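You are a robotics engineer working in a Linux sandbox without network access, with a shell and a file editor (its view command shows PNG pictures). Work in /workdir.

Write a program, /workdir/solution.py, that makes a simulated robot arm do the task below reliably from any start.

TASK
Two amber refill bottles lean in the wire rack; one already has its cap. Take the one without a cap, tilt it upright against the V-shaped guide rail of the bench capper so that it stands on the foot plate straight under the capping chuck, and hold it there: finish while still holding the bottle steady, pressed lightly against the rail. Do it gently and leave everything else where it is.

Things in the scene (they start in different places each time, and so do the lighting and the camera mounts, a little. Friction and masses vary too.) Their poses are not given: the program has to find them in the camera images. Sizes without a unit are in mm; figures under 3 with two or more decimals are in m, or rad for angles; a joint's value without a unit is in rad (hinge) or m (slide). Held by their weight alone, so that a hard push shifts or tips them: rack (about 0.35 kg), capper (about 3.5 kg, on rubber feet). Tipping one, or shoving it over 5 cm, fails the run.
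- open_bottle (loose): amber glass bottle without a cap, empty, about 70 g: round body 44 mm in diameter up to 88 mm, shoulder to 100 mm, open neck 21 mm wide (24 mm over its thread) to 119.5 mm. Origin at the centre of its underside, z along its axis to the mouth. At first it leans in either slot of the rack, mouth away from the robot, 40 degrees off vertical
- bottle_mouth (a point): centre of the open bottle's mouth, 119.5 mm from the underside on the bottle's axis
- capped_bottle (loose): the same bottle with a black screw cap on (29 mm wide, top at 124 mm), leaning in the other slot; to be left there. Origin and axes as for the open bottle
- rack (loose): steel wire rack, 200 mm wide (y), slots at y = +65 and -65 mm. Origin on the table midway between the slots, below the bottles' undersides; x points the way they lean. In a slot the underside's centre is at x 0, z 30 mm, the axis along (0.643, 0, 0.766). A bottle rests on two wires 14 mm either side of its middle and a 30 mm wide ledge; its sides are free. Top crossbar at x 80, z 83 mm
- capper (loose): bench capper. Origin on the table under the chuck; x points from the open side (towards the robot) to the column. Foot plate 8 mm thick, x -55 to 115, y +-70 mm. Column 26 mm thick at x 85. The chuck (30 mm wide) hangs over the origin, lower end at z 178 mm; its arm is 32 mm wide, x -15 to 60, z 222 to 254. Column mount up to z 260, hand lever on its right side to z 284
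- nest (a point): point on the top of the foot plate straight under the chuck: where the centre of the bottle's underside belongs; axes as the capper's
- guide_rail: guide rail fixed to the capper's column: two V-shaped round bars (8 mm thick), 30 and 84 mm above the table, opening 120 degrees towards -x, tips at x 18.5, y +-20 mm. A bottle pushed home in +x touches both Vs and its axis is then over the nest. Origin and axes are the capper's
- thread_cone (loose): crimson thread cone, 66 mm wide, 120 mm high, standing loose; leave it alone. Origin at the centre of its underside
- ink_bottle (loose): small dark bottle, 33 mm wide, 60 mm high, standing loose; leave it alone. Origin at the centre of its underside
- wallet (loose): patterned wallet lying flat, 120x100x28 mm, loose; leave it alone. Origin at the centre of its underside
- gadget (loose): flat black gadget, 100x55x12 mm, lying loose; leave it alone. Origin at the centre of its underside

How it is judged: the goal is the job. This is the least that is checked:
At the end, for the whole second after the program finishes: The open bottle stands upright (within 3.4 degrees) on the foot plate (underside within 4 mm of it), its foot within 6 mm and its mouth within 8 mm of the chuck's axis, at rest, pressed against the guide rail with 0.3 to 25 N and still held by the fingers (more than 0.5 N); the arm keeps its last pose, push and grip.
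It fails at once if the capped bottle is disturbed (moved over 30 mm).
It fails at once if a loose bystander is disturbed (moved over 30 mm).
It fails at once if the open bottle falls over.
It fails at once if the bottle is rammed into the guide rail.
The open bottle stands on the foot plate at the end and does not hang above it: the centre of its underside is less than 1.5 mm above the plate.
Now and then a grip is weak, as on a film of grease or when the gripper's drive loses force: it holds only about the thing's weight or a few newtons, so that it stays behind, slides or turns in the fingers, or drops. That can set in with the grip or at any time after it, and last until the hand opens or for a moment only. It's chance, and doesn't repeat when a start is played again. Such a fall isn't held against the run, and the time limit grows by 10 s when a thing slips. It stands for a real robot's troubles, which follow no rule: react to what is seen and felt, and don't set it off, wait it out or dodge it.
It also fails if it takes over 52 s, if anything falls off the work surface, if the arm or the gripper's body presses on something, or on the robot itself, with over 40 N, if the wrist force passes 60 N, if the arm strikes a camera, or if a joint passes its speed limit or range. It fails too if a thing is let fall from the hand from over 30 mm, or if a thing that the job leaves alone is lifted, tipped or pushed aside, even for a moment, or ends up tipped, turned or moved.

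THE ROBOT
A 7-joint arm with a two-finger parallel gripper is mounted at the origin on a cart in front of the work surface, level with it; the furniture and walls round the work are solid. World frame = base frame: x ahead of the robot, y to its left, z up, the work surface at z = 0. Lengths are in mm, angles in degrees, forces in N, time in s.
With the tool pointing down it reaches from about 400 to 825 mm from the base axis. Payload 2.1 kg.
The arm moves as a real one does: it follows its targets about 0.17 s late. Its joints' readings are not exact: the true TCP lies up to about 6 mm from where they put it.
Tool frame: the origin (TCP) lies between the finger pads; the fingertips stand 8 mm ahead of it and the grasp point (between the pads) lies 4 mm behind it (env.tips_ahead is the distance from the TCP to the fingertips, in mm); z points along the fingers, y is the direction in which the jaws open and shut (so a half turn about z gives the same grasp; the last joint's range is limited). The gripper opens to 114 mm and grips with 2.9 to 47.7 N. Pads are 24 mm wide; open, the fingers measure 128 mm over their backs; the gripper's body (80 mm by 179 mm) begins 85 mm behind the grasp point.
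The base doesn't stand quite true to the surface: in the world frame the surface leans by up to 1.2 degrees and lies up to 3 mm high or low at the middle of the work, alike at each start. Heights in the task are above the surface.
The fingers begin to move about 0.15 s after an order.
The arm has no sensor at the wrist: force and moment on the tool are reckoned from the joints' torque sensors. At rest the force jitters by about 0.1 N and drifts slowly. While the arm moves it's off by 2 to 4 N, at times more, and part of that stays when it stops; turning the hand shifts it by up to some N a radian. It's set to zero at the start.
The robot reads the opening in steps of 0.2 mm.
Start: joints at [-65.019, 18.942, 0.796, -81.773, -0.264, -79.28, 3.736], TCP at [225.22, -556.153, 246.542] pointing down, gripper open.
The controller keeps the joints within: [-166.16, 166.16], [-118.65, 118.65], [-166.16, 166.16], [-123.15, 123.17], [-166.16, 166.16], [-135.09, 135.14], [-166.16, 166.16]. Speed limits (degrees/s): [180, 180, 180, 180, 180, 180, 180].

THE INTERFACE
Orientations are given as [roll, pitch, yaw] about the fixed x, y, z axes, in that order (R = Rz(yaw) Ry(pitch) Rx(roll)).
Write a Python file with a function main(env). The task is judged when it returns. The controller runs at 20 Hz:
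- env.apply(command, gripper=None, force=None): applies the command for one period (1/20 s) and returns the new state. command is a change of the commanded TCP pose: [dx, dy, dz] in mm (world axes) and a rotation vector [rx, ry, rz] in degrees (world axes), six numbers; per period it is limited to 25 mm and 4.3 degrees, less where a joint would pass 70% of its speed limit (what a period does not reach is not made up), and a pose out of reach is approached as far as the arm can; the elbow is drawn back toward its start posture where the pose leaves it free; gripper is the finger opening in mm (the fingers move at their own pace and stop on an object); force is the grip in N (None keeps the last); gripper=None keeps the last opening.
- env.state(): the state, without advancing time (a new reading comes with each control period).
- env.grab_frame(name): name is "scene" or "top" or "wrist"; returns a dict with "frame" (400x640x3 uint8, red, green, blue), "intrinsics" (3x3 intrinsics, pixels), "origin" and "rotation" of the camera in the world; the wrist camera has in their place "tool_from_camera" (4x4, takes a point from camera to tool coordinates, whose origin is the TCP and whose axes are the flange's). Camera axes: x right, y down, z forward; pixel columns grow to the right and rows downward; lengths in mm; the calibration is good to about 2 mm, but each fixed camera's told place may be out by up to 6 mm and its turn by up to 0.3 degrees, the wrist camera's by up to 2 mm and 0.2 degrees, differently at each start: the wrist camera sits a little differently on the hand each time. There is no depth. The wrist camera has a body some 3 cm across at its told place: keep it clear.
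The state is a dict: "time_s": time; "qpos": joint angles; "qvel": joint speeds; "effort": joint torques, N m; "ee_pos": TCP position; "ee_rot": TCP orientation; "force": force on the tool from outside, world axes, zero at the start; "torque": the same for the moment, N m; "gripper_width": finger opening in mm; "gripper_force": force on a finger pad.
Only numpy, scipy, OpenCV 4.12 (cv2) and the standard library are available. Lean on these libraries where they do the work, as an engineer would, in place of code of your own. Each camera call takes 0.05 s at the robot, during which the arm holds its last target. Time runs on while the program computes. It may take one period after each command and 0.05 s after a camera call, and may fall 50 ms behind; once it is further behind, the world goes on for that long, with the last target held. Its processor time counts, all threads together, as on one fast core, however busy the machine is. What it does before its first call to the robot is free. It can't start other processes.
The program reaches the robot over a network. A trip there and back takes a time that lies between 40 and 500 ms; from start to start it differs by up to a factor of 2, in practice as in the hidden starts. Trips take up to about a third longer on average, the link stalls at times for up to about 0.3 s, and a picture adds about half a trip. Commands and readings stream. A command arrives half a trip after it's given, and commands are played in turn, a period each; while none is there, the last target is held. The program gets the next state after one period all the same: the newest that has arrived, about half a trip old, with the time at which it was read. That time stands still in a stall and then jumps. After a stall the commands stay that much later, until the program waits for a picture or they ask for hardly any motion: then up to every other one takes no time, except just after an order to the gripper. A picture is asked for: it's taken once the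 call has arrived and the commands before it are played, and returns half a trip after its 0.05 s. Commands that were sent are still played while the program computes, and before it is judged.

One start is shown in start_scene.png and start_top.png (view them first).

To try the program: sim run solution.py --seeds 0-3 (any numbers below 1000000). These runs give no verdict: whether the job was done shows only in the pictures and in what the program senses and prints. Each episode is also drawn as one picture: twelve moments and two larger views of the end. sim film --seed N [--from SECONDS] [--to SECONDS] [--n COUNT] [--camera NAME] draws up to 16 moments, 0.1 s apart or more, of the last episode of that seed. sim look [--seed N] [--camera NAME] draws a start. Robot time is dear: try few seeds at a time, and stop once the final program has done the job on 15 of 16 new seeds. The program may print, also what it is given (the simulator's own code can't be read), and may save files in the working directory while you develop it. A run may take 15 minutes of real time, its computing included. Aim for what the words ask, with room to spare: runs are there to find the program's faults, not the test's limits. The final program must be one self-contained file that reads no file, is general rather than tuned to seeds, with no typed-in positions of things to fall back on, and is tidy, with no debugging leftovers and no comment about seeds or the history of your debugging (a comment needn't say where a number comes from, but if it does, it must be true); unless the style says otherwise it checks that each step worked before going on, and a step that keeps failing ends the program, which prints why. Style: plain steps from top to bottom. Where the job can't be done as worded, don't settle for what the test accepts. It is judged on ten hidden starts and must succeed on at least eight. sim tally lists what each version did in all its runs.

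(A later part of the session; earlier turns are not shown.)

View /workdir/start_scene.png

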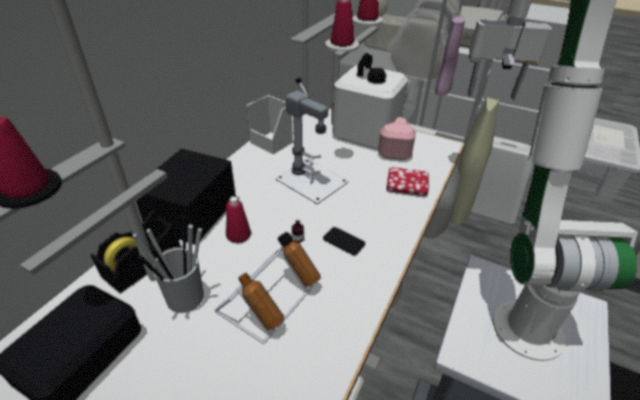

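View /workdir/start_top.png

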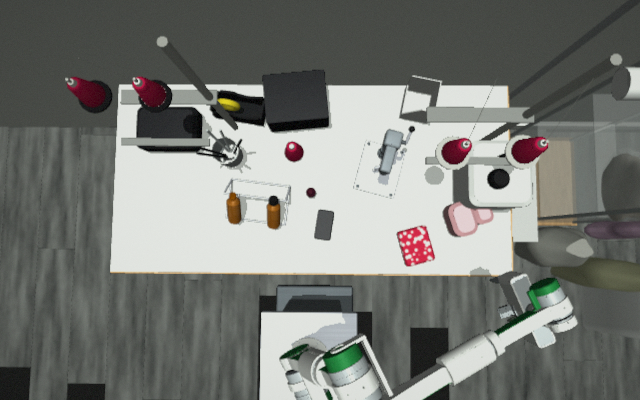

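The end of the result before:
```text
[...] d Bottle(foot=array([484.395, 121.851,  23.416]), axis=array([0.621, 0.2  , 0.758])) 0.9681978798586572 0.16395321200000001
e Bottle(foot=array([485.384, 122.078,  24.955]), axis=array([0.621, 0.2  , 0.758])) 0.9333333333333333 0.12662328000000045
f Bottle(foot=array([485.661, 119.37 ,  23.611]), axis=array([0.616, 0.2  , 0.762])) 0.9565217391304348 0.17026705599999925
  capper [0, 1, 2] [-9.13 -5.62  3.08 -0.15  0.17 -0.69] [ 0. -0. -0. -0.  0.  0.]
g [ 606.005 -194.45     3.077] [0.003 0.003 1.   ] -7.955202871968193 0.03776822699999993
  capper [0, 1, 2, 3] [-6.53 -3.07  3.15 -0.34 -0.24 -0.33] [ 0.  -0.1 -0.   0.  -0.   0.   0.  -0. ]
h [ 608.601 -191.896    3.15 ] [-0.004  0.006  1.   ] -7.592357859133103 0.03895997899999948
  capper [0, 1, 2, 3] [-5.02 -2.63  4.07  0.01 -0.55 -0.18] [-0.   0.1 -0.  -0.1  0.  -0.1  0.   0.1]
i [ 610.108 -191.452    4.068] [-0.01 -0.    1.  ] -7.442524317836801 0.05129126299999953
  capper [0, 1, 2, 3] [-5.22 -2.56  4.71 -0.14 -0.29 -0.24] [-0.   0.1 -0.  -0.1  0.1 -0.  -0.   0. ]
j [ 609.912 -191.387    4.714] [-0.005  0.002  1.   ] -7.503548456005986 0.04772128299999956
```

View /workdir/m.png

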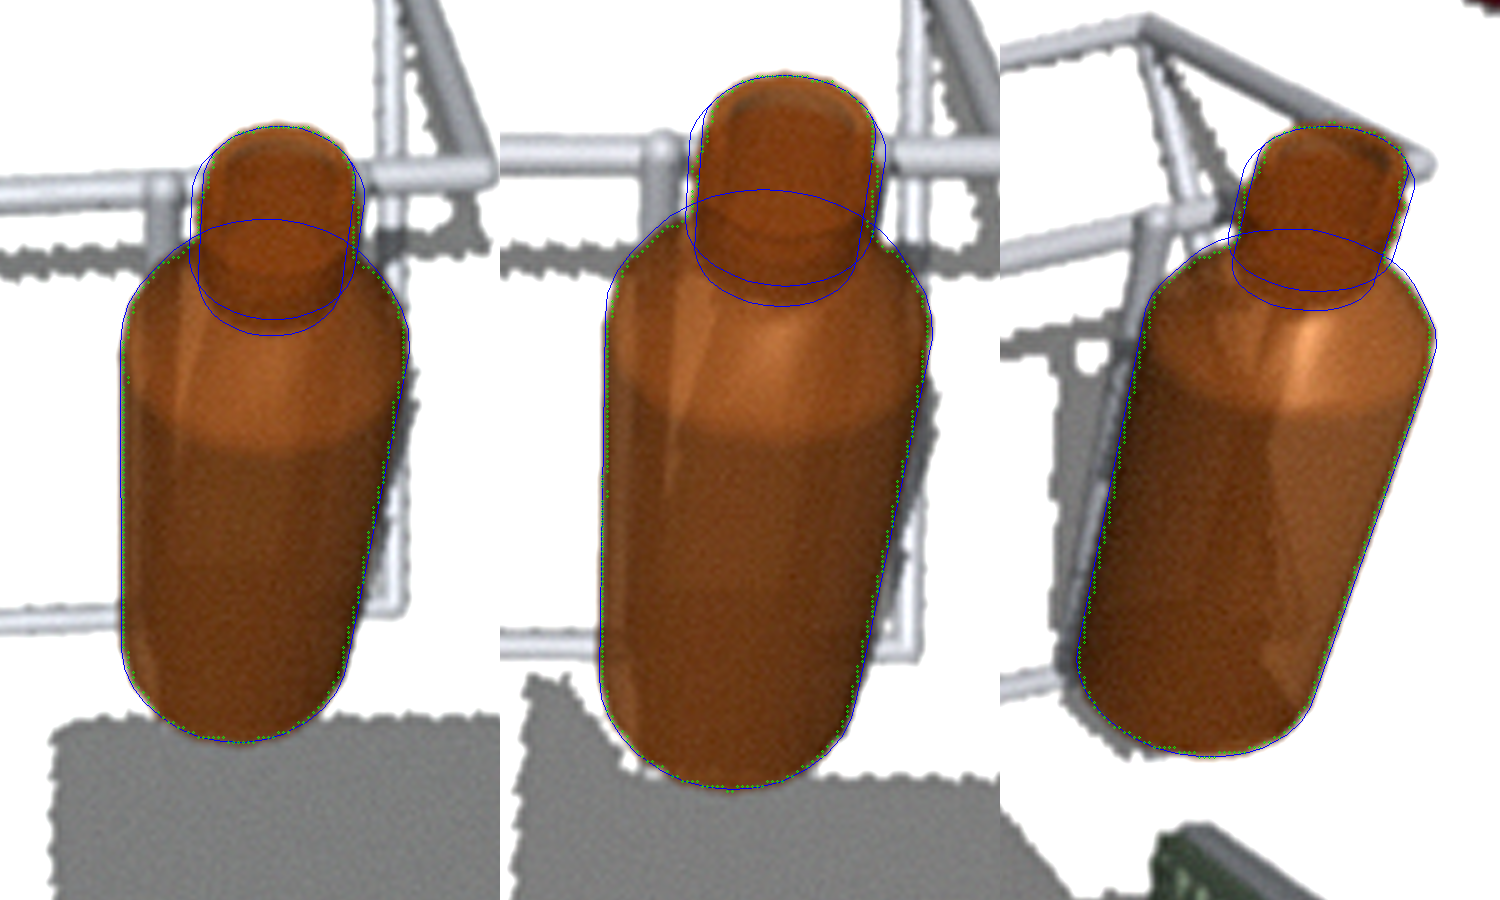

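```bash
cd /workdir; sed -i 's/^NECK = .*/NECK = [(104, 11.1), (119.5, 11.1)]/; s/silhouette(view, bottle(p))) + 0.45/silhouette(view, bottle(p))) + 0.75/' solution.py; python3 -m dev.off1 | grep Bottle; cat solution.py dev/rec.py > dev/try.py; time sim run dev/try.py --seeds 0-1
```

```text
[Bottle(foot=array([491.09 , 126.765,  30.166]), axis=array([0.599, 0.234, 0.766])), Bottle(foot=array([444.248, 246.887,  30.166]), axis=array([0.599, 0.234, 0.766]))] 0.05951483699999982
d Bottle(foot=array([484.649, 122.256,  26.339]), axis=array([0.612, 0.198, 0.765])) 1.0 0.1114547990000001
e Bottle(foot=array([485.417, 122.302,  26.838]), axis=array([0.613, 0.199, 0.765])) 0.9939393939393939 0.12084006599999997
f Bottle(foot=array([485.385, 120.526,  26.081]), axis=array([0.608, 0.203, 0.768])) 0.9933110367892977 0.13159323799999978
seed 0: ran (29.59 s, 0.08 s of it while the program computed)
  peaks (forces smoothed over 0.04 s; joint_speed as a share of its limit): {'wrist_N': 14.08, 'joint_speed': 0.59}
  printed:
    top Bottle(foot=array([491.261, 126.807,  30.166]), axis=array([0.599, 0.234, 0.766])) [ 615.132 -188.826    0.   ] -7.261739467036253
      capper [0, 1, 2, 3] [-7.16 -3.58  4.07 -0.05 -0.1  -0.38] [ 0.1 -0.  -0.1 -0.1 -0.1  0.   0.1  0.1]
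    capper [ 607.97  -192.403    4.068] [-0.002  0.001  1.   ]
    bottle Bottle(foot=array([484.987, 121.793,  27.4  ]), axis=array([0.612, 0.2  , 0.765])) 1.0
    bottle Bottle(foot=array([484.557, 121.924,  27.558]), axis=array([0.614, 0.198, 0.764])) 1.0
      held [ 1.62  0.14 -4.  ] [ 0.64  -0.003 -0.768] 50.2 0.95
    grip 43.86 17.9986971616745
      held [ 0.27  1.3  -3.43] [ 0.641 -0.006 -0.767] 50.11 0.96
      held [ 0.23  1.31 -3.32] [ 0.642 -0.006 -0.767] 50.08 0.97
      held [ 0.16  1.29 -3.56] [ 0.642 -0.006 -0.767] 50.06 0.96
      capper [0, 2, 3] [ 0.86  0.01  0.05 -0.14  0.03  0.09] [ 0.   0.  -0.  -0.1  0.   0.1]
      held [ 0.12  1.28 -3.54] [ 0.642 -0.006 -0.766] 50.02 0.96
      capper [0, 2, 3] [ 0.42  0.09  0.29 -0.03 -0.04  0.05] [ 0.  -0.1 -0.1  0.   0.1  0.1]
    in capper Bottle(foot=array([-35.329,  -0.648,  27.649]), axis=array([0.001, 0.   , 1.   ]))
      held [ 0.14  1.27 -3.6 ] [ 0.642 -0.006 -0.766] 50.03 0.95
      capper [0, 1, 2, 3] [ 0.64 -0.3  -0.69 -0.05 -0.06  0.05] [ 0.5 -0.7  0.1  0.8 -0.3 -0.  -0.5 -0.2]
    in capper Bottle(foot=array([-8.835,  0.914, 14.653]), axis=array([ 0.001, -0.002,  1.   ]))
    feel 18.8833 True 22.2333
      held [ 0.22  1.26 -3.64] [ 0.645 -0.006 -0.764] 49.86 0.96
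      capper [0, 2, 3] [-0.45 -0.04  0.6  -0.03 -0.02 -0.07] [ 0.1 -0.1 -0.1 -0.   0.   0.1]
    in capper Bottle(foot=array([-4.215,  0.019,  5.161]), axis=array([ 0., -0.,  1.]))
    feel 23.35 True 25.9
      held [ 0.18  1.27 -3.6 ] [ 0.645 -0.006 -0.764] 49.81 0.97
      capper [0, 2, 3] [-0.07  0.04  0.07  0.03 -0.01 -0.01] [-0.  -0.  -0.   0.1  0.  -0. ]
    in capper Bottle(foot=array([0.828, 0.173, 4.953]), axis=array([ 0.002, -0.004,  1.   ]))
    end 28.275 data/r_16402.pkl
seed 1: ran (31.66 s, 0.14 s of it while the program computed)
  peaks (forces smoothed over 0.04 s; joint_speed as a share of its limit): {'wrist_N': 13.97, 'joint_speed': 0.51}
  printed:
    top Bottle(foot=array([454.951, 297.607,  30.166]), axis=array([0.62 , 0.17 , 0.766])) [ 604.33  -193.438    0.   ] -13.044011758513898
      capper [0, 1, 2, 3] [  1.27 -10.69   3.17  -0.29  -0.21  -0.49] [ 0.  -0.1 -0.   0.1 -0.   0.  -0.  -0. ]
    capper [ 605.601 -204.132    3.171] [-0.004  0.005  1.   ]
    bottle Bottle(foot=array([458.968, 283.541,  25.319]), axis=array([0.615, 0.206, 0.762])) 0.8433734939759037
    bottle Bottle(foot=array([459.277, 282.659,  25.706]), axis=array([0.614, 0.204, 0.763])) 1.0
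      held [ 1.16 -4.76 -4.04] [ 0.639 -0.006 -0.769] 50.3 0.96
    grip 43.656 17.992897108197212
      held [-1.29 -0.68 -4.5 ] [ 0.64  -0.005 -0.768] 50.2 0.97
      held [-1.35 -0.64 -4.44] [ 0.641 -0.006 -0.768] 50.16 0.98
      held [-0.08 -0.73 -0.19] [ 0.656 -0.    -0.755] 49.01 0.97
      capper [0, 2, 3] [ 0.91  0.62  0.2   0.16 -0.04  0.01] [-0.   0.   0.1  0.1 -0.  -0.1]
      held [-0.3  -0.63  0.28] [ 0.657 -0.001 -0.753] 48.89 0.98
      capper [0, 2, 3] [ 0.14 -0.14  0.74  0.01 -0.1   0.08] [ 0.  -0.1 -0.1  0.1  0.1  0. ]
    in capper Bottle(foot=array([-34.703,   0.665,  26.722]), axis=array([0.003, 0.002, 1.   ]))
      held [-0.23 -0.72  0.11] [ 0.657  0.001 -0.754] 48.92 0.97
      capper [0, 2, 3] [ 0.03 -0.13  0.04 -0.04  0.03 -0.03] [-0.   0.   0.1 -0.  -0.1 -0. ]
    in capper Bottle(foot=array([-8.127,  0.621, 14.231]), axis=array([-0.   , -0.003,  1.   ]))
    feel 20.3167 True 23.875
      held [-0.14 -0.7   0.03] [ 0.659  0.001 -0.752] 48.74 0.97
      capper [0, 2, 3] [-0.07 -0.01  0.22 -0.02  0.   -0.02] [ 0.1 -0.  -0.1 -0.   0.   0.1]
    in capper Bottle(foot=array([-4.872,  0.097,  4.577]), axis=array([ 0.001, -0.002,  1.   ]))
    feel 24.9917 True 28.0917
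      held [-0.05 -0.72 -0.16] [ 0.661  0.    -0.75 ] 48.59 0.96
      capper [0, 2, 3] [ 0.05 -0.08 -0.03 -0.02  0.    0.03] [-0.   0.   0.1 -0.  -0.1 -0. ]
    in capper Bottle(foot=array([1.332, 0.349, 4.679]), axis=array([ 0.004, -0.002,  1.   ]))
    end 30.3417 data/r_16188.pkl
seed 0 drawn, picture: /workdir/pics/film_4_0.png
seed 1 drawn, picture: /workdir/pics/film_4_1.png
2 run

real	2m45.286s
user	0m0.112s
sys	0m0.041s
```

View /workdir/pics/film_4_1.png

```bash
cd /workdir; cat > dev/trace.py <<'E'
from dev.u import *
import sys
log,fr=pickle.load(open(sys.argv[1],'rb'));t0,t1,st=float(sys.argv[2]),float(sys.argv[3]),int(sys.argv[4])
cum=np.zeros(3);p0=None;np.set_printoptions(precision=2)
for i,(c,k,s) in enumerate(log):
    if t0<=s['time_s']<=t1:
        if p0 is None:p0=s['ee_pos']
        cum+=c[:3]
        if i%st==0 or k: print(f"{s['time_s']:.2f}",cum.round(1),(s['ee_pos']-p0).round(1),'F',s['force'].round(1),'w',round(s['gripper_width'],1),round(s['gripper_force'],1),s['qpos'].round(0) if len(sys.argv)>5 else '',k or '')
E
python3 -m dev.trace data/r_16402.pkl 18 29 2;python3 -m dev.trace data/r_16188.pkl 8 18.5 3 q
```

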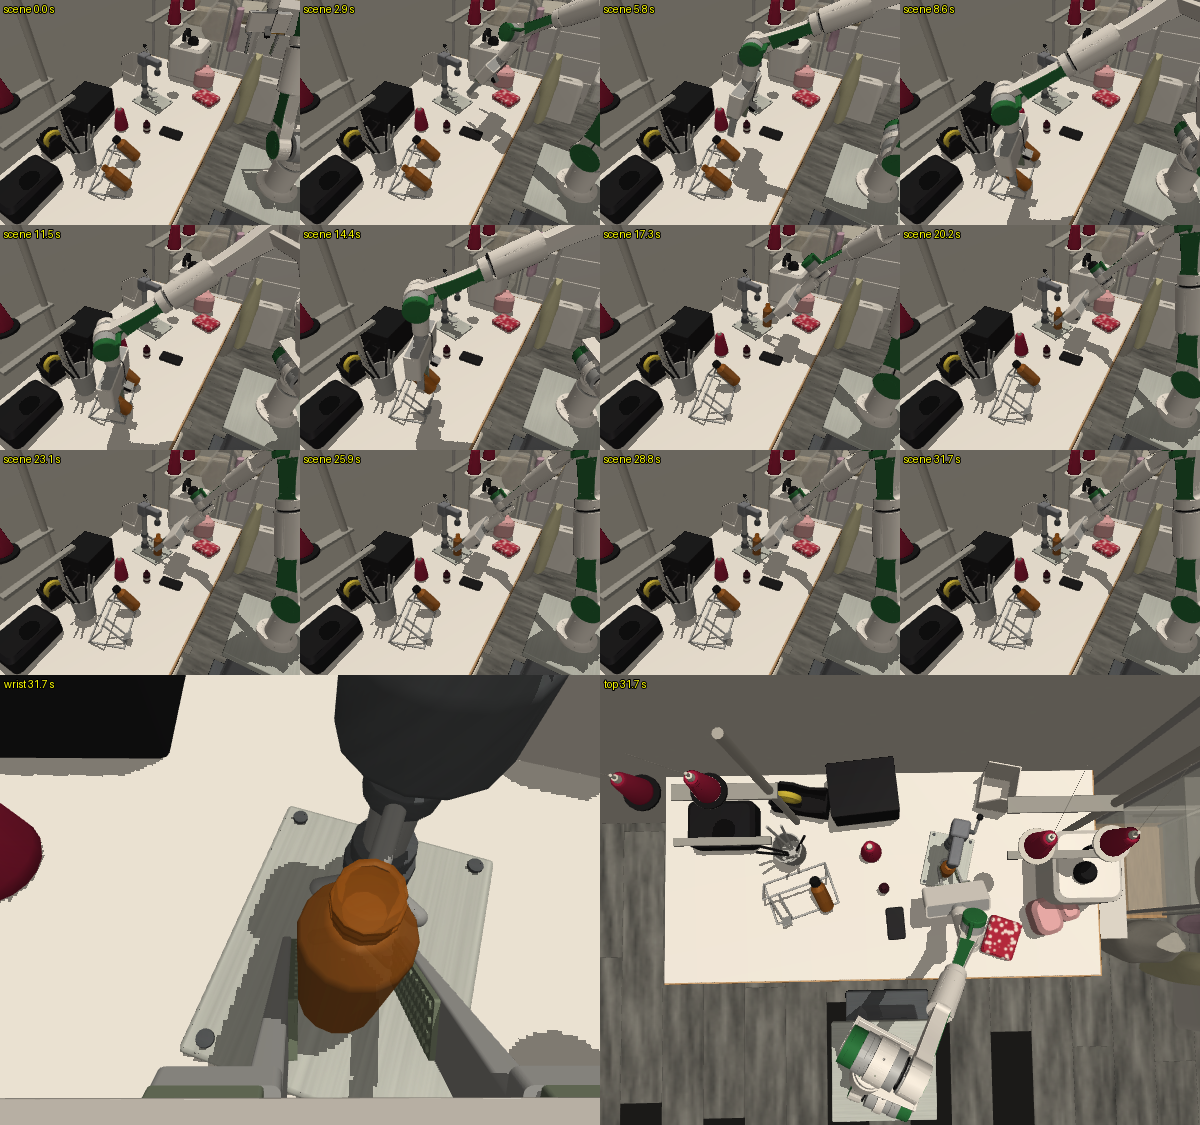

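```text
18.06 [0. 0. 0.] [ 0.1 -0.   0. ] F [-8.2 -3.5 -5.7] w 43.9 18.0  
18.28 [ 0.5 -0.2 -0.1] [ 0.2 -0.  -0. ] F [-8.1 -3.4 -5.9] w 43.9 18.0  
18.38 [ 1.7 -0.7 -0.4] [ 0.3 -0.1 -0.1] F [-8.2 -3.4 -5.5] w 43.9 18.0  
18.48 [ 2.6 -1.1 -0.6] [ 1.  -0.3 -0.2] F [-8.1 -4.  -5.4] w 43.9 18.0  
18.58 [ 2.7 -1.2 -0.6] [ 1.9 -0.6 -0.5] F [-8.  -4.1 -5.1] w 43.9 18.0  
18.68 [ 2.7 -1.2 -0.6] [ 2.5 -1.  -0.6] F [-8.7 -3.5 -5.6] w 43.9 18.0  
18.78 [ 2.7 -1.2 -0.6] [ 2.8 -1.1 -0.7] F [-8.7 -3.4 -5.9] w 43.9 18.0  
18.88 [ 2.7 -1.2 -0.6] [ 2.9 -1.2 -0.7] F [-8.4 -3.8 -5.9] w 43.9 18.0  
18.98 [ 2.7 -1.2 -0.9] [ 2.9 -1.2 -0.7] F [-8.4 -3.9 -6.1] w 43.9 18.0  
19.08 [ 2.7 -1.2 -1.2] [ 2.9 -1.2 -0.8] F [-8.3 -4.  -5.9] w 43.9 18.0  
19.18 [ 2.7 -1.2 -1.5] [ 3.  -1.3 -1. ] F [-8.5 -3.9 -5.9] w 43.9 18.0  
19.28 [ 2.7 -1.2 -1.8] [ 3.1 -1.3 -1.2] F [-8.4 -3.6 -6.1] w 43.9 18.0  
19.38 [ 2.7 -1.2 -2.1] [ 3.2 -1.4 -1.4] F [-8.7 -3.6 -6.2] w 43.9 18.0  
19.48 [ 2.7 -1.2 -2.4] [ 3.3 -1.4 -1.6] F [-8.4 -3.6 -6.4] w 43.9 18.0  
19.58 [ 2.7 -1.2 -2.7] [ 3.4 -1.4 -1.8] F [-7.8 -3.4 -6. ] w 43.9 18.0  
19.68 [ 2.7 -1.2 -3. ] [ 3.5 -1.5 -2. ] F [-8.1 -3.4 -5.7] w 43.9 18.0  
19.78 [ 2.7 -1.2 -3.3] [ 3.6 -1.5 -2.2] F [-7.7 -3.3 -5.3] w 43.9 18.0  
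19.88 [ 2.7 -1.2 -3.6] [ 3.7 -1.6 -2.4] F [-8.1 -3.3 -5.5] w 43.9 18.0  
19.98 [ 2.7 -1.2 -3.9] [ 3.8 -1.7 -2.6] F [-8.2 -3.6 -5.3] w 43.9 18.0  
20.08 [ 2.7 -1.2 -4.2] [ 4.  -1.7 -2.8] F [-8.1 -3.  -5.3] w 43.9 18.0  
20.18 [ 2.7 -1.2 -4.5] [ 3.6 -1.5 -3.4] F [-7.8 -3.4 -5.3] w 43.9 18.0  
20.28 [ 2.7 -1.2 -4.8] [ 3.3 -1.4 -4. ] F [-8.1 -4.1 -5.6] w 43.9 18.0  
20.38 [ 2.7 -1.2 -5.1] [ 3.2 -1.3 -4.4] F [-7.7 -4.4 -5.5] w 43.9 18.0  
20.48 [ 2.7 -1.2 -5.4] [ 3.1 -1.3 -4.8] F [-7.  -4.4 -5.8] w 43.9 18.0  
20.58 [ 2.7 -1.2 -5.7] [ 3.  -1.2 -5.2] F [-6.9 -4.1 -5.6] w 43.9 18.0  
20.68 [ 2.7 -1.2 -6. ] [ 3.  -1.2 -5.5] F [-6.7 -4.4 -5.8] w 43.9 18.0  
20.77 [ 2.7 -1.2 -6.3] [ 3.  -1.2 -5.8] F [-7.  -4.1 -5.6] w 43.9 18.0  
20.88 [ 2.7 -1.2 -6.6] [ 2.9 -1.2 -6.1] F [-7.3 -4.3 -5.3] w 43.9 18.0  
20.98 [ 2.7 -1.2 -6.9] [ 2.9 -1.2 -6.4] F [-7.4 -4.3 -5.3] w 43.9 18.0  
21.08 [ 2.7 -1.2 -7.2] [ 2.9 -1.2 -6.7] F [-7.4 -4.4 -5.5] w 43.9 18.0  
21.18 [ 2.7 -1.2 -7.5] [ 2.9 -1.2 -7. ] F [-7.7 -3.9 -5.2] w 43.9 18.0  
21.28 [ 2.7 -1.2 -7.8] [ 2.9 -1.2 -7.3] F [-7.6 -3.6 -5. ] w 43.9 18.0  
21.38 [ 2.7 -1.2 -8.1] [ 2.9 -1.2 -7.6] F [-7.7 -3.8 -4.8] w 43.9 18.0  
21.48 [ 2.7 -1.2 -8.4] [ 2.9 -1.2 -7.9] F [-7.7 -3.5 -5. ] w 43.9 18.0  
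21.58 [ 2.7 -1.2 -8.7] [ 2.9 -1.2 -8.2] F [-7.5 -3.6 -5.6] w 43.9 18.0  
21.68 [ 2.7 -1.2 -9. ] [ 2.9 -1.2 -8.5] F [-7.4 -3.5 -5.9] w 43.9 18.0  
21.78 [ 2.7 -1.2 -9.3] [ 3.  -1.2 -8.8] F [-7.3 -3.2 -5.1] w 43.9 18.0  
21.88 [ 2.8 -1.2 -9.6] [ 3.1 -1.3 -8.8] F [-7.6 -3.4 -3.9] w 43.9 18.0  
21.98 [ 2.8 -1.2 -9.9] [ 3.3 -1.3 -8.9] F [-8.  -3.2 -3.3] w 43.9 18.0  
22.08 [  2.8  -1.2 -10.2] [ 3.5 -1.4 -8.9] F [-8.1 -3.1 -2.1] w 43.9 18.0  
22.18 [  2.8  -1.2 -10.5] [ 3.7 -1.5 -8.9] F [-8.3 -3.2 -1.3] w 43.9 18.0  
22.28 [  2.8  -1.2 -10.7] [ 3.9 -1.5 -8.9] F [-8.6 -3.   0.1] w 43.9 18.0  
22.38 [  2.8  -1.2 -10.7] [ 4.  -1.5 -9. ] F [-8.7 -3.1  1.4] w 43.9 18.0  
22.48 [  2.8  -1.2 -10.7] [ 4.1 -1.5 -9. ] F [-8.7 -3.1  1.6] w 43.9 18.0  
22.58 [  2.8  -1.2 -10.7] [ 4.1 -1.5 -9. ] F [-8.7 -3.   1.4] w 43.9 18.0  
22.68 [  2.8  -1.2 -10.7] [ 4.1 -1.5 -9. ] F [-8.6 -3.   1.4] w 43.9 18.0  
22.77 [  2.8  -1.2 -10.7] [ 4.1 -1.5 -9. ] F [-8.7 -3.1  1.3] w 43.9 18.0  
22.88 [  2.8  -1.2 -10.7] [ 4.1 -1.5 -9. ] F [-8.7 -3.   1.4] w 43.9 18.0  
22.98 [  2.8  -1.2 -10.7] [ 4.1 -1.5 -9. ] F [-8.6 -3.   1.5] w 43.9 18.0  
23.08 [  2.8  -1.2 -10.7] [ 4.1 -1.5 -9. ] F [-8.7 -3.   1.4] w 43.9 18.0  
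23.18 [  2.8  -1.2 -10.7] [ 4.1 -1.5 -9. ] F [-8.9 -3.1  1.5] w 43.9 18.0  
23.40 [  2.9  -1.3 -10.7] [ 4.1 -1.5 -9. ] F [-8.7 -3.   1.5] w 43.9 18.0  
23.49 [  3.2  -1.3 -10.7] [ 4.1 -1.5 -9. ] F [-8.5 -2.8  1.5] w 43.9 18.0  
23.60 [  3.5  -1.3 -10.7] [ 4.2 -1.5 -9. ] F [-8.6 -3.2  1.9] w 43.9 18.0  
23.70 [  3.8  -1.4 -10.7] [ 4.4 -1.6 -9. ] F [-9.2 -3.7  2.6] w 43.9 18.0  
23.79 [  4.1  -1.4 -10.7] [ 4.8 -1.7 -8.9] F [-9.1 -3.7  2.2] w 43.9 18.0  
23.90 [  4.4  -1.4 -10.7] [ 4.8 -1.7 -9. ] F [-9.2 -3.7  3.2] w 43.9 18.0  
24.00 [  4.7  -1.5 -10.7] [ 4.9 -1.7 -9. ] F [-9.6 -3.9  3.1] w 43.9 18.0  
24.10 [  5.   -1.5 -10.7] [ 5.1 -1.7 -9. ] F [-9.1 -4.   2.9] w 43.9 18.0  
24.20 [  5.3  -1.6 -10.7] [ 5.4 -1.7 -9. ] F [-8.9 -4.1  3.1] w 43.9 18.0  
24.30 [  5.6  -1.6 -10.7] [ 5.6 -1.8 -8.9] F [-8.9 -4.3  3. ] w 43.9 18.0  
24.40 [  5.9  -1.6 -10.7] [ 5.9 -1.8 -8.9] F [-8.9 -4.6  3.3] w 43.9 18.0  
24.50 [  6.2  -1.7 -10.7] [ 6.1 -1.8 -8.9] F [-9.4 -4.4  3.2] w 43.9 18.0  
24.60 [  6.5  -1.7 -10.7] [ 6.3 -1.8 -8.9] F [-9.3 -3.8  3.5] w 43.9 18.0  
24.70 [  6.8  -1.8 -10.7] [ 6.6 -1.9 -8.9] F [-9.9 -3.7  3.3] w 43.9 18.0  
24.80 [  7.1  -1.8 -10.7] [ 6.8 -1.9 -8.9] F [-9.9 -3.1  3.5] w 43.9 18.0  
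24.90 [  7.4  -1.8 -10.7] [ 7.1 -1.9 -8.9] F [-10.1  -3.8   3.4] w 43.9 18.0  
25.00 [  7.7  -1.9 -10.7] [ 7.3 -2.  -8.9] F [-10.   -3.8   3.3] w 43.9 18.0  
25.10 [  8.   -1.9 -10.7] [ 7.6 -2.  -8.9] F [-10.1  -4.    3.1] w 43.9 18.0  
25.20 [  8.3  -2.  -10.7] [ 7.9 -2.  -8.9] F [-10.   -3.7   2.8] w 43.9 18.0  
25.30 [  8.6  -2.  -10.7] [ 8.2 -2.  -8.9] F [-10.1  -3.8   2.9] w 43.9 18.0  
25.39 [  8.9  -2.  -10.7] [ 8.5 -2.  -8.9] F [-9.7 -4.   2.9] w 43.9 18.0  
25.50 [  9.1  -2.1 -10.7] [ 8.7 -2.  -8.9] F [-10.5  -3.7   3.7] w 43.9 18.0  
25.60 [  9.4  -2.1 -10.7] [ 8.9 -2.  -8.9] F [-11.4  -4.2   4.6] w 43.9 18.0  
25.70 [  9.7  -2.1 -10.7] [ 8.9 -2.  -8.9] F [-12.   -4.2   5.7] w 43.9 18.0  
25.80 [ 10.   -2.2 -10.7] [ 9.  -2.  -8.9] F [-12.9  -3.8   6.5] w 43.9 18.0  
25.90 [ 10.3  -2.2 -10.7] [ 9.  -2.1 -9. ] F [-13.4  -3.4   7.2] w 43.9 18.0  
26.00 [ 10.3  -2.2 -10.7] [ 9.1 -2.1 -9. ] F [-13.8  -3.3   8.3] w 43.9 18.0  
26.10 [ 10.3  -2.2 -10.7] [ 9.1 -2.2 -9. ] F [-14.4  -3.1   9. ] w 43.9 18.0  
26.20 [ 10.3  -2.2 -10.7] [ 9.1 -2.2 -9. ] F [-14.4  -3.2   8.6] w 43.9 18.0  
26.30 [ 10.3  -2.2 -10.7] [ 9.1 -2.2 -9. ] F [-14.3  -3.1   8.4] w 43.9 18.0  
26.40 [ 10.3  -2.2 -10.7] [ 9.1 -2.2 -9. ] F [-14.5  -3.1   8.6] w 43.9 18.0  
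26.50 [ 10.3  -2.2 -10.7] [ 9.1 -2.2 -9. ] F [-14.5  -3.2   8.7] w 43.9 18.0  
26.60 [ 10.3  -2.2 -10.7] [ 9.1 -2.2 -9. ] F [-14.6  -3.3   8.5] w 43.9 18.0  
26.70 [ 10.3  -2.2 -10.7] [ 9.1 -2.2 -9. ] F [-14.4  -3.1   8.5] w 43.9 18.0  
26.80 [ 10.3  -2.2 -10.7] [ 9.1 -2.2 -9. ] F [-14.5  -3.4   8.4] w 43.9 18.0  
26.90 [ 10.3  -2.2 -10.7] [ 9.1 -2.2 -9. ] F [-14.6  -3.5   8.6] w 43.9 18.0  
27.26 [ 10.3  -2.2 -10.7] [ 9.1 -2.2 -9. ] F [-14.4  -3.2   8.4] w 43.9 18.0  
27.36 [ 10.3  -2.2 -10.7] [ 9.1 -2.2 -9. ] F [-14.5  -3.3   8.5] w 43.9 18.0  
27.46 [ 10.3  -2.2 -10.7] [ 9.1 -2.2 -9. ] F [-14.5  -3.3   8.4] w 43.9 18.0  
27.56 [ 10.3  -2.2 -10.7] [ 9.1 -2.2 -9. ] F [-14.4  -3.4   8.5] w 43.9 18.0  
27.66 [ 10.3  -2.2 -10.7] [ 9.1 -2.2 -9. ] F [-14.3  -3.2   8.6] w 43.9 18.0  
27.76 [ 10.3  -2.2 -10.7] [ 9.1 -2.2 -9. ] F [-14.4  -3.1   8.4] w 43.9 18.0  
27.86 [ 10.3  -2.2 -10.7] [ 9.1 -2.2 -9. ] F [-14.4  -3.3   8.5] w 43.9 18.0  
27.96 [ 10.3  -2.2 -10.7] [ 9.1 -2.2 -9. ] F [-14.5  -3.3   8.3] w 43.9 18.0  
28.06 [ 10.3  -2.2 -10.7] [ 9.1 -2.2 -9. ] F [-14.2  -3.2   8.6] w 43.9 18.0  
28.15 [ 10.3  -2.2 -10.7] [ 9.1 -2.2 -9. ] F [-14.3  -3.3   8.3] w 43.9 18.0  
8.03 [ 4.2 -0.6 -7.1] [0. 0. 0.] F [1.5 8.3 0.9] w 92.4 0.0 [  28.   16.   11. -100.   -3.  -65.   24.] 
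8.18 [ 14.1  -2.  -23.9] [  8.6   2.1 -18. ] F [1.7 8.9 1.2] w 75.7 0.0 [  28.   18.   11. -100.   -3.  -63.   22.] 
8.32 [ 16.3  -2.4 -27.6] [ 21.7  -1.3 -35.8] F [2.  9.1 0.5] w 74.1 0.0 [  27.   20.   10. -100.   -4.  -61.   20.] 
8.47 [ 16.3  -2.4 -27.6] [ 29.   -9.  -43.9] F [1.4 8.9 0.3] w 74.1 0.0 [ 27.  21.   9. -99.  -4. -60.  19.] 
8.62 [ 16.3  -2.4 -27.6] [ 29.   -6.6 -45.2] F [1.3 8.9 0.8] w 74.1 0.0 [ 28.  21.   9. -99.  -3. -60.  19.] 
8.78 [ 16.3  -2.4 -27.6] [ 26.7  -2.3 -45.5] F [ 1.9  9.4 -0.2] w 74.1 0.0 [ 28.  21.   8. -99.  -3. -60.  19.] 
9.05 [ 16.3  -2.4 -28. ] [ 28.5  -5.7 -45.7] F [ 2.2  9.1 -0.3] w 74.1 0.0 [ 29.  21.   7. -99.  -3. -60.  19.] 
9.19 [ 16.5  -3.  -33.4] [ 28.1  -5.5 -46. ] F [2.2 8.8 0.6] w 74.1 0.0 [ 29.  21.   7. -99.  -3. -60.  19.] 
9.35 [ 16.9  -4.1 -43.2] [ 29.3  -4.7 -48.9] F [1.3 9.3 0.9] w 74.1 0.0 [ 29.  22.   7. -99.  -3. -60.  18.] 
9.49 [ 17.2  -5.3 -53.7] [ 29.8  -5.3 -56.6] F [2.4 8.7 0.4] w 74.1 0.0 [ 30.  22.   6. -99.  -3. -59.  18.] 
9.64 [ 17.5  -6.1 -60.9] [ 29.2  -7.  -67.4] F [1.9 8.7 0.9] w 74.1 0.0 [  30.   23.    6. -100.   -3.  -58.   18.] 
9.79 [ 17.5  -6.3 -62.4] [ 28.9  -8.3 -76. ] F [0.5 8.3 0.7] w 74.1 0.0 [  30.   23.    5. -100.   -2.  -57.   18.] 
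9.94 [ 17.5  -6.3 -62.4] [ 28.9  -8.8 -79.6] F [0.5 8.6 0. ] w 74.1 0.0 [  31.   24.    5. -101.   -2.  -56.   18.] 
10.09 [ 17.5  -6.3 -62.4] [ 28.8  -8.9 -80.4] F [1.3 8.5 0.1] w 74.1 0.0 [  31.   24.    5. -101.   -2.  -56.   18.] 
10.24 [ 17.5  -6.3 -62.4] [ 28.4  -9.2 -80.8] F [1.8 8.3 0.2] w 74.1 0.0 [  31.   24.    4. -101.   -2.  -56.   18.] 
10.39 [ 17.5  -6.3 -62.4] [ 28.   -9.5 -81.2] F [1.9 8.3 0.3] w 74.1 0.0 [  31.   24.    4. -101.   -2.  -56.   18.] 
10.54 [ 17.5  -6.3 -62.4] [ 27.6  -9.8 -81.5] F [2.1 8.9 0.4] w 74.1 0.0 [  31.   24.    4. -101.   -2.  -56.   18.] 
10.77 [ 17.5  -6.3 -62.4] [ 28.3  -9.3 -81. ] F [2.2 8.2 0. ] w 74.1 0.0 [  32.   24.    3. -100.   -2.  -56.   18.] {'gripper': 20, 'force': 18.0}
10.82 [ 17.5  -6.3 -62.4] [ 28.5  -9.2 -80.9] F [2.5 8.5 0.2] w 74.1 0.0 [  32.   24.    3. -100.   -2.  -56.   18.] 
10.97 [ 17.5  -6.3 -62.4] [ 28.7  -9.1 -80.7] F [2.5 8.6 0. ] w 71.0 0.0 [  32.   24.    3. -100.   -1.  -56.   17.] 
11.12 [ 17.5  -6.3 -62.4] [ 28.8  -9.  -80.6] F [ 2.6  8.7 -0.2] w 52.8 0.0 [  32.   24.    3. -100.   -1.  -56.   17.] 
11.27 [ 17.5  -6.3 -62.4] [ 28.2  -7.2 -80.5] F [ 2.3  7.8 -0.6] w 43.7 18.0 [  32.   24.    3. -100.   -1.  -56.   17.] 
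11.43 [ 17.5  -6.3 -62.4] [ 28.4  -7.9 -80.5] F [2.2 8.9 0.3] w 43.7 18.0 [  33.   24.    2. -100.   -1.  -56.   17.] 
11.57 [ 17.5  -6.3 -62.4] [ 28.4  -7.9 -80.5] F [2.1 8.9 0.2] w 43.7 18.0 [  33.   24.    2. -100.   -1.  -56.   17.] 
11.72 [ 17.5  -6.3 -62.4] [ 28.5  -8.  -80.5] F [1.7 9.  0.5] w 43.7 18.0 [  33.   24.    2. -100.   -1.  -56.   17.] 
11.88 [ 17.5  -6.3 -62.4] [ 28.8  -8.5 -80.5] F [1.5 8.8 0.3] w 43.7 18.0 [  33.   24.    2. -100.   -1.  -56.   17.] 
12.02 [ 17.5  -6.3 -62.4] [ 28.9  -8.8 -80.5] F [1.7 8.8 0.5] w 43.7 18.0 [  33.   24.    2. -100.   -1.  -56.   17.] 
12.28 [ 17.5  -6.3 -59.9] [ 29.   -8.9 -80.4] F [1.7 8.8 0.6] w 43.7 18.0 [  33.   24.    1. -100.   -1.  -56.   17.] 
12.43 [ 17.5  -6.3 -53.6] [ 28.9 -10.3 -80. ] F [ 1.6  7.9 -0.1] w 43.7 18.0 [  33.   24.    1. -100.   -1.  -56.   17.] 
12.58 [ 17.5  -6.3 -46.7] [ 29.4 -12.4 -76.6] F [ 1.9  9.4 -1. ] w 43.7 18.0 [  33.   24.    1. -100.   -1.  -57.   17.] 
12.73 [ 17.5  -6.3 -42.7] [ 29.3 -10.4 -68.9] F [ 1.4  8.7 -0.7] w 43.7 18.0 [ 33.  24.   1. -99.  -1. -58.  17.] 
12.88 [ 17.5  -6.3 -42.4] [ 29.1  -9.4 -63. ] F [ 2.1  8.8 -1.8] w 43.7 18.0 [ 34.  23.   1. -99.  -0. -58.  17.] 
13.04 [ 17.5  -6.3 -42.4] [ 28.9  -9.  -61. ] F [ 2.2  8.2 -1.5] w 43.7 18.0 [ 34.  23.   1. -99.  -0. -58.  17.] 
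13.30 [ 17.2  -6.4 -41.2] [ 28.8  -8.9 -60.6] F [ 2.   8.5 -1.4] w 43.7 18.0 [ 34.  23.   1. -99.  -0. -58.  16.] 
13.45 [ 12.8  -7.9 -24.8] [ 28.3  -9.2 -59.7] F [ 2.5  8.8 -1.3] w 43.7 18.0 [ 34.  23.   1. -99.  -0. -59.  16.] 
13.60 [  5.6 -10.2   1.7] [ 25.2 -10.3 -48.6] F [ 2.3  8.6 -2.3] w 43.7 18.0 [ 34.  22.   0. -99.  -0. -60.  16.] 
13.75 [ -0.2 -12.2  23. ] [ 19.7 -11.9 -25.6] F [ 2.5  9.3 -2.1] w 43.7 18.0 [ 34.  20.   0. -98.  -0. -62.  17.] 
13.91 [ -1.1 -13.1  27.7] [ 13.7 -13.8  -1.8] F [ 1.4  8.6 -1.9] w 43.7 18.0 [ 35.  18.   0. -98.  -0. -65.  17.] 
14.05 [  3.8 -20.8  27.2] [ 10.2 -15.6   7.4] F [ 2.3  8.9 -0.8] w 43.7 18.0 [ 35.  17.  -0. -97.   0. -66.  17.] 
14.20 [ 14.  -37.7  26.3] [ 13.5 -16.6  10.3] F [ 1.5 10.5 -0.8] w 43.7 18.0 [ 35.  17.  -0. -98.   0. -65.  16.] 
14.36 [ 28.1 -63.6  24.8] [ 21.6 -33.6   9.1] F [ 0.6  9.9 -1.2] w 43.5 18.0 [ 34.  16.  -1. -99.   1. -64.  15.] 
14.50 [ 44.2 -97.9  23. ] [ 33.8 -56.3   7.5] F [ 0.8 10.2 -1.2] w 43.5 18.0 [  32.   15.   -2. -100.    1.  -61.   12.] 
14.65 [  60.1 -139.6   20.8] [ 49.3 -87.5   5.8] F [ 1.1  9.  -0.1] w 43.5 18.0 [  29.   14.   -4. -102.    2.  -57.    9.] 
14.80 [  73.7 -187.1   18.4] [  65.2 -126.2    3.8] F [1.3 9.  0.3] w 43.5 18.0 [  26.   12.   -6. -105.    3.  -53.    4.] 
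14.95 [  83.3 -238.1   15.9] [  79.6 -171.3    1.4] F [1.2 8.1 0.1] w 43.5 18.0 [  22.   11.   -7. -108.    6.  -48.   -1.] 
15.10 [  88.2 -290.    13.4] [  90.7 -220.9   -1.1] F [-0.7  6.6  2.1] w 43.5 18.0 [  18.   10.   -9. -110.    9.  -43.   -9.] 
15.26 [  88.4 -339.9   11. ] [  97.6 -276.3   -3.8] F [0.6 8.2 0.1] w 43.5 18.0 [  12.    8.  -11. -113.   14.  -37.  -18.] 
15.41 [  84.7 -385.1    8.8] [  99.1 -326.1   -6.3] F [0.1 8.2 1.5] w 43.5 18.0 [   7.    8.  -12. -116.   20.  -33.  -29.] 
15.55 [  78.7 -423.4    6.9] [  96.4 -371.3   -8.7] F [-1.5  7.8  1.2] w 43.5 18.0 [   1.    7.  -13. -117.   28.  -30.  -41.] 
15.70 [  72.2 -452.9    5.5] [  90.9 -412.   -10.7] F [-2.1  6.7  1.4] w 43.5 18.0 [  -5.    7.  -13. -119.   37.  -29.  -53.] 
15.85 [  66.9 -472.5    4.5] [  84.6 -445.1  -10.6] F [-2.   7.7  1.9] w 43.5 18.0 [ -10.    7.  -13. -120.   45.  -28.  -65.] 
16.00 [  64.2 -481.6    4.1] [  78.9 -469.4  -11. ] F [-1.8  6.6  2.2] w 43.5 18.0 [ -14.    8.  -13. -120.   51.  -28.  -74.] 
16.15 [  64.  -482.2    4. ] [  75.2 -482.8  -11.5] F [-1.6  6.9  0.8] w 43.5 18.0 [ -16.    8.  -14. -121.   55.  -28.  -79.] 
16.30 [  64.  -482.2    4. ] [  74.7 -486.1  -12. ] F [-2.2  8.5  1.9] w 43.5 18.0 [ -17.    8.  -14. -121.   56.  -28.  -80.] 
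16.46 [  64.  -482.2    4. ] [  74.8 -485.8  -13.1] F [-2.1  7.3  2.2] w 43.5 18.0 [ -17.    8.  -14. -121.   57.  -28.  -81.] 
16.61 [  64.  -482.2    4. ] [  74.8 -485.6  -13.8] F [-2.4  7.5  2.5] w 43.5 18.0 [ -17.    8.  -14. -121.   57.  -28.  -81.] 
16.88 [  64.3 -482.3    3.7] [  75.  -485.5  -14.1] F [-2.5  7.3  2.4] w 43.5 18.0 [ -17.    8.  -14. -121.   57.  -28.  -81.] 
17.02 [  67.9 -483.2   -1. ] [  75.5 -485.1  -14.5] F [-3.   6.8  2.9] w 43.5 18.0 [ -17.    8.  -14. -121.   57.  -28.  -81.] 
17.18 [  75.  -484.9  -10.2] [  77.6 -484.6  -18.4] F [-2.2  8.1  2.9] w 43.5 18.0 [ -17.    9.  -13. -121.   58.  -28.  -82.] 
17.33 [  83.8 -487.1  -21.7] [  82.5 -485.5  -27.7] F [-2.4  7.2  1.3] w 43.5 18.0 [ -18.   10.  -12. -121.   61.  -28.  -85.] 
17.48 [  92.4 -489.2  -32.7] [  90.1 -487.4  -37.7] F [-2.2  7.5  2.7] w 43.5 18.0 [ -19.   12.  -12. -120.   64.  -27.  -88.] 
17.63 [  98.5 -490.6  -40.6] [  98.9 -490.2  -49.3] F [-2.6  7.8  1.8] w 43.5 18.0 [ -20.   14.  -10. -120.   67.  -26.  -92.] 
17.77 [ 100.7 -491.1  -43.5] [ 105.3 -493.4  -57.8] F [-2.6  8.4  2.5] w 43.5 18.0 [ -21.   15.   -9. -120.   70.  -26.  -95.] 
17.93 [ 100.7 -491.1  -43.5] [ 109.7 -493.8  -61.6] F [-2.6  7.3  2.4] w 43.5 18.0 [ -22.   16.   -9. -119.   71.  -26.  -96.] 
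18.07 [ 100.7 -491.1  -43.5] [ 111.4 -494.3  -61.9] F [-3.3  7.7  2.3] w 43.5 18.0 [ -22.   16.   -9. -119.   72.  -26.  -97.] 
18.23 [ 100.7 -491.1  -43.5] [ 111.8 -494.2  -61.7] F [-3.   6.5  2.4] w 43.5 18.0 [ -22.   16.   -9. -119.   72.  -26.  -97.] 
18.50 [ 102.4 -491.6  -44.3] [ 112.  -494.   -61.6] F [-3.3  6.5  2.5] w 43.5 18.0 [ -22.   16.   -9. -119.   72.  -26.  -97.]
```

```bash
cd /workdir; cat > dev/off2.py <<'E'
from dev.u import *
import solution as S, time
V=lambda f:S.View(f[2],S.pose_from_rpy(f[3]['ee_pos'],f[3]['ee_rot']))
ims=[]
for n in ('16402','16188'):
    log,fr=pickle.load(open(f'data/r_{n}.pkl','rb'))
    v=V(fr[-2]); a=np.array([.643,0,-.766]); h=S.bottle_in_hand(v,S.Bottle(np.array([0,0,-2])-48*a,a)); bb=h.moved(v.hand)
    o=S.outline_near(v,bb.at(88))
    im=np.clip(cv2.resize(v.image[:,:,::-1],None,fx=6,fy=6,interpolation=cv2.INTER_CUBIC)**.8*300,0,255).astype(np.uint8)
    for hh in S.silhouette(v,bb): cv2.polylines(im,[np.int32((hh+.5)*6)],True,(255,0,0),1)
    for p in o[:,0]: cv2.circle(im,tuple(map(int,(p+.5)*6)),1,(0,255,0))
    ims.append(im[900:2150,1650:2600])
cv2.imwrite('m.png',np.hstack(ims))
E
python3 -m dev.off2
```

View /workdir/m.png

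```text
  held [ 0.15  1.28 -3.51] [ 0.646 -0.006 -0.764] 49.79 0.97
  held [-0.   -0.73 -0.27] [ 0.661  0.    -0.75 ] 48.62 0.96
/workdir/dev/off2.py:9: RuntimeWarning: invalid value encountered in power
  im=np.clip(cv2.resize(v.image[:,:,::-1],None,fx=6,fy=6,interpolation=cv2.INTER_CUBIC)**.8*300,0,255).astype(np.uint8)
/workdir/dev/off2.py:9: RuntimeWarning: invalid value encountered in cast
  im=np.clip(cv2.resize(v.image[:,:,::-1],None,fx=6,fy=6,interpolation=cv2.INTER_CUBIC)**.8*300,0,255).astype(np.uint8)
```

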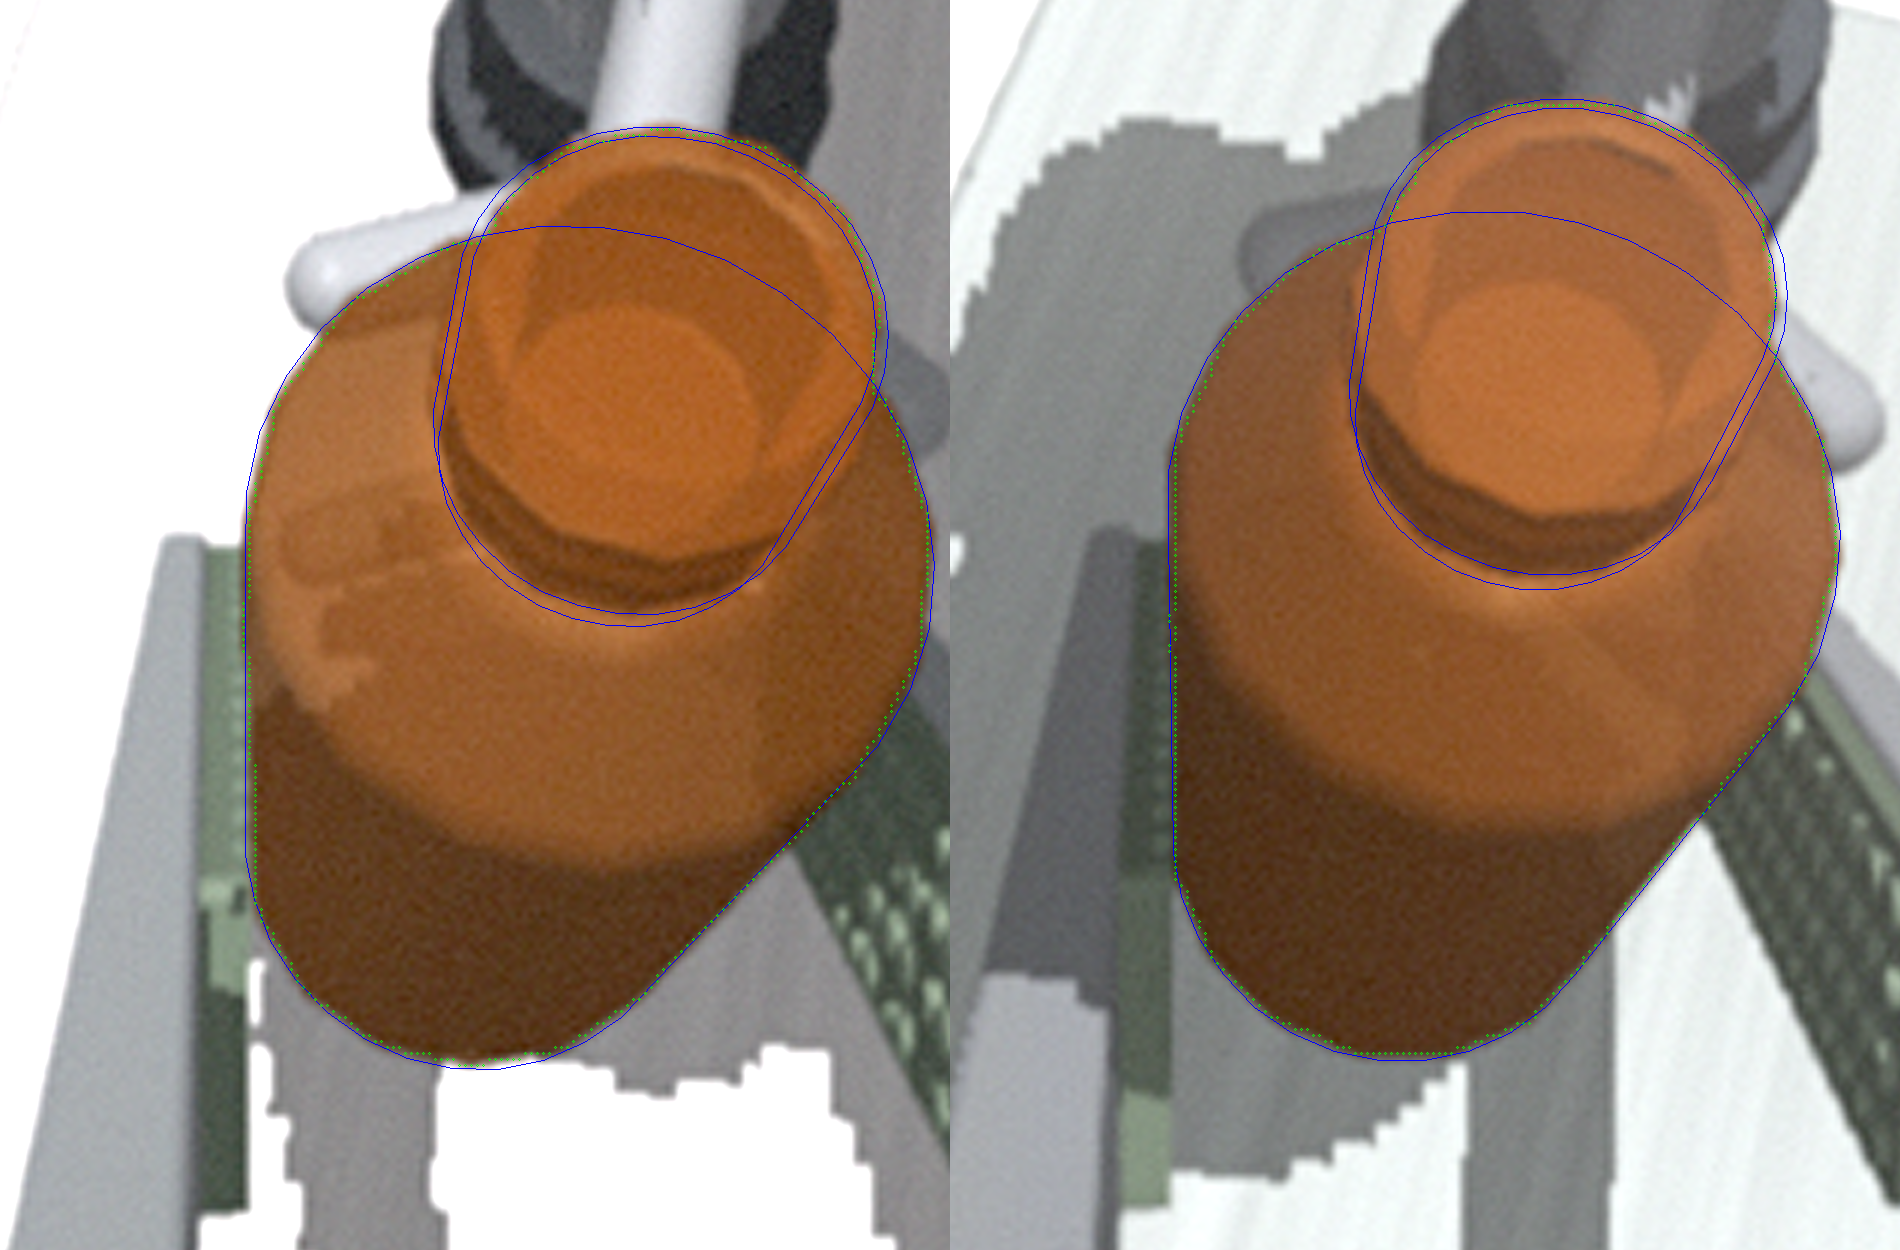

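```bash
cd /workdir; cat > dev/off3.py <<'E'
from dev.u import *
import solution as S, time,io,contextlib
V=lambda f:S.View(f[2],S.pose_from_rpy(f[3]['ee_pos'],f[3]['ee_rot']))
D=[]
for n in ('16402','16188'):
    log,fr=pickle.load(open(f'data/r_{n}.pkl','rb'))
    top=V(fr[0]);c=S.find_capper(top);b=S.find_rack_bottles(top)[0]
    c,_=S.fit_capper(V(fr[1]),c,7,3);v=V(fr[-2]);c,_=S.fit_capper(v,c,2,.3)
    D.append((v,c,b,[V(fr[i]) for i in (2,3,4)]))
for rb,rn,r0 in ((22,10.5,21),(21.8,10.4,21),(21.7,10.4,21.7),(21.7,10.4,20.7),(21.7,10.4,19.7),(21.6,10.3,20.6)):
    S.BODY=[(0,r0),(2,rb),(88,rb),(100,rn)];S.NECK=[(106,11.5),(113,11.5)];S.THROAT=[(100,rn),(119.5,rn)]
    print(rb,rn,r0)
    for v,c,b,vs in D:
        g=S.Bottle(np.array([0,0,8.]),S.Z).moved(c);o=S.outline_near(v,g.at(80));bb,a=S.fit_bottle(v,o,g,5,5)
        e=S.outside_by(o[:,0].astype(float),S.silhouette(v,bb))+.75
        q=bb.moved(np.linalg.inv(c));print('  ',q.foot,np.degrees(q.axis[:2]),round(np.mean(np.abs(e).clip(0,2)),3),end=' rack ')
        for w in vs:
            bb,a=S.fit_bottle(w,S.outline_near(w,b.at(50)),b,10,3);print(bb.foot.round(1),round(S.angle_between(bb.axis,S.Z),1),end=' ')
        print()
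E
python3 -m dev.off3
```

```text
  capper [0, 1, 2, 3] [-7.16 -3.58  4.07 -0.05 -0.1  -0.38] [ 0.1 -0.  -0.1 -0.1 -0.1  0.   0.1  0.1]
  capper [0, 2, 3] [ 1.36 -0.25  0.51 -0.07 -0.02  0.13] [-0.  -0.   0.  -0.  -0.   0.1]
  capper [0, 1, 2, 3] [  1.27 -10.69   3.17  -0.29  -0.21  -0.49] [ 0.  -0.1 -0.   0.1 -0.   0.  -0.  -0. ]
  capper [0, 2, 3] [ 1.06  0.27  1.17  0.01 -0.08  0.06] [-0.   0.   0.1  0.  -0.1 -0.1]
22 10.5 21
   [0.645 0.349 5.215] [ 0.304 -0.224] 0.553 rack [484.8 121.8  27.4] 40.5 [484.7 122.   28.1] 40.4 [485.5 122.   29.2] 40.3 
   [1.129 0.339 5.279] [ 0.42  -0.196] 0.388 rack [458.9 283.4  25.3] 40.9 [459.5 282.9  26.3] 40.5 [459.5 284.3  27.3] 40.4 
21.8 10.4 21
   [0.284 0.405 6.346] [ 0.185 -0.203] 0.529 rack [485.1 122.1  29. ] 40.3 [485.2 122.3  29.5] 40.2 [485.9 122.3  30.3] 40.2 
   [0.733 0.345 6.409] [ 0.294 -0.197] 0.38 rack [459.1 283.5  26.7] 40.7 [460.  283.2  27.8] 40.3 [459.9 284.6  28.4] 40.3 
21.7 10.4 21.7
   [0.357 0.392 6.925] [-0.045 -0.164] 0.536 rack [485.9 122.3  29.4] 39.8 [485.8 122.5  30. ] 39.9 [486.3 122.4  30.7] 40.0 
   [0.807 0.324 7.007] [ 0.045 -0.18 ] 0.413 rack [459.9 283.6  26.8] 40.2 [460.5 283.3  28.3] 40.0 [460.3 284.7  28.8] 40.1 
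21.7 10.4 20.7
   [0.124 0.424 6.882] [ 0.098 -0.184] 0.51 rack [485.3 122.3  29.8] 40.2 [485.4 122.5  30.1] 40.1 [486.1 122.5  30.9] 40.1 
   [0.558 0.34  6.925] [ 0.212 -0.191] 0.375 rack [459.2 283.6  27.3] 40.6 [460.2 283.3  28.4] 40.2 [460.2 284.7  28.9] 40.2 
21.7 10.4 19.7
   [0.124 0.424 6.882] [ 0.098 -0.184] 0.51 rack [485.3 122.3  29.8] 40.2 [485.4 122.5  30.1] 40.1 [486.1 122.5  30.9] 40.1 
   [0.558 0.34  6.925] [ 0.212 -0.191] 0.375 rack [459.2 283.6  27.3] 40.6 [460.2 283.3  28.4] 40.2 [460.2 284.7  28.9] 40.2 
21.6 10.3 20.6
   [-0.07   0.458  7.489] [ 0.06  -0.182] 0.508 rack [485.4 122.4  30.7] 40.1 [485.7 122.6  30.9] 40.1 [486.3 122.6  31.4] 40.1 
   [0.348 0.339 7.531] [ 0.168 -0.187] 0.377 rack [459.3 283.7  28. ] 40.5 [460.4 283.5  29.2] 40.2 [460.4 284.8  29.5] 40.1
```

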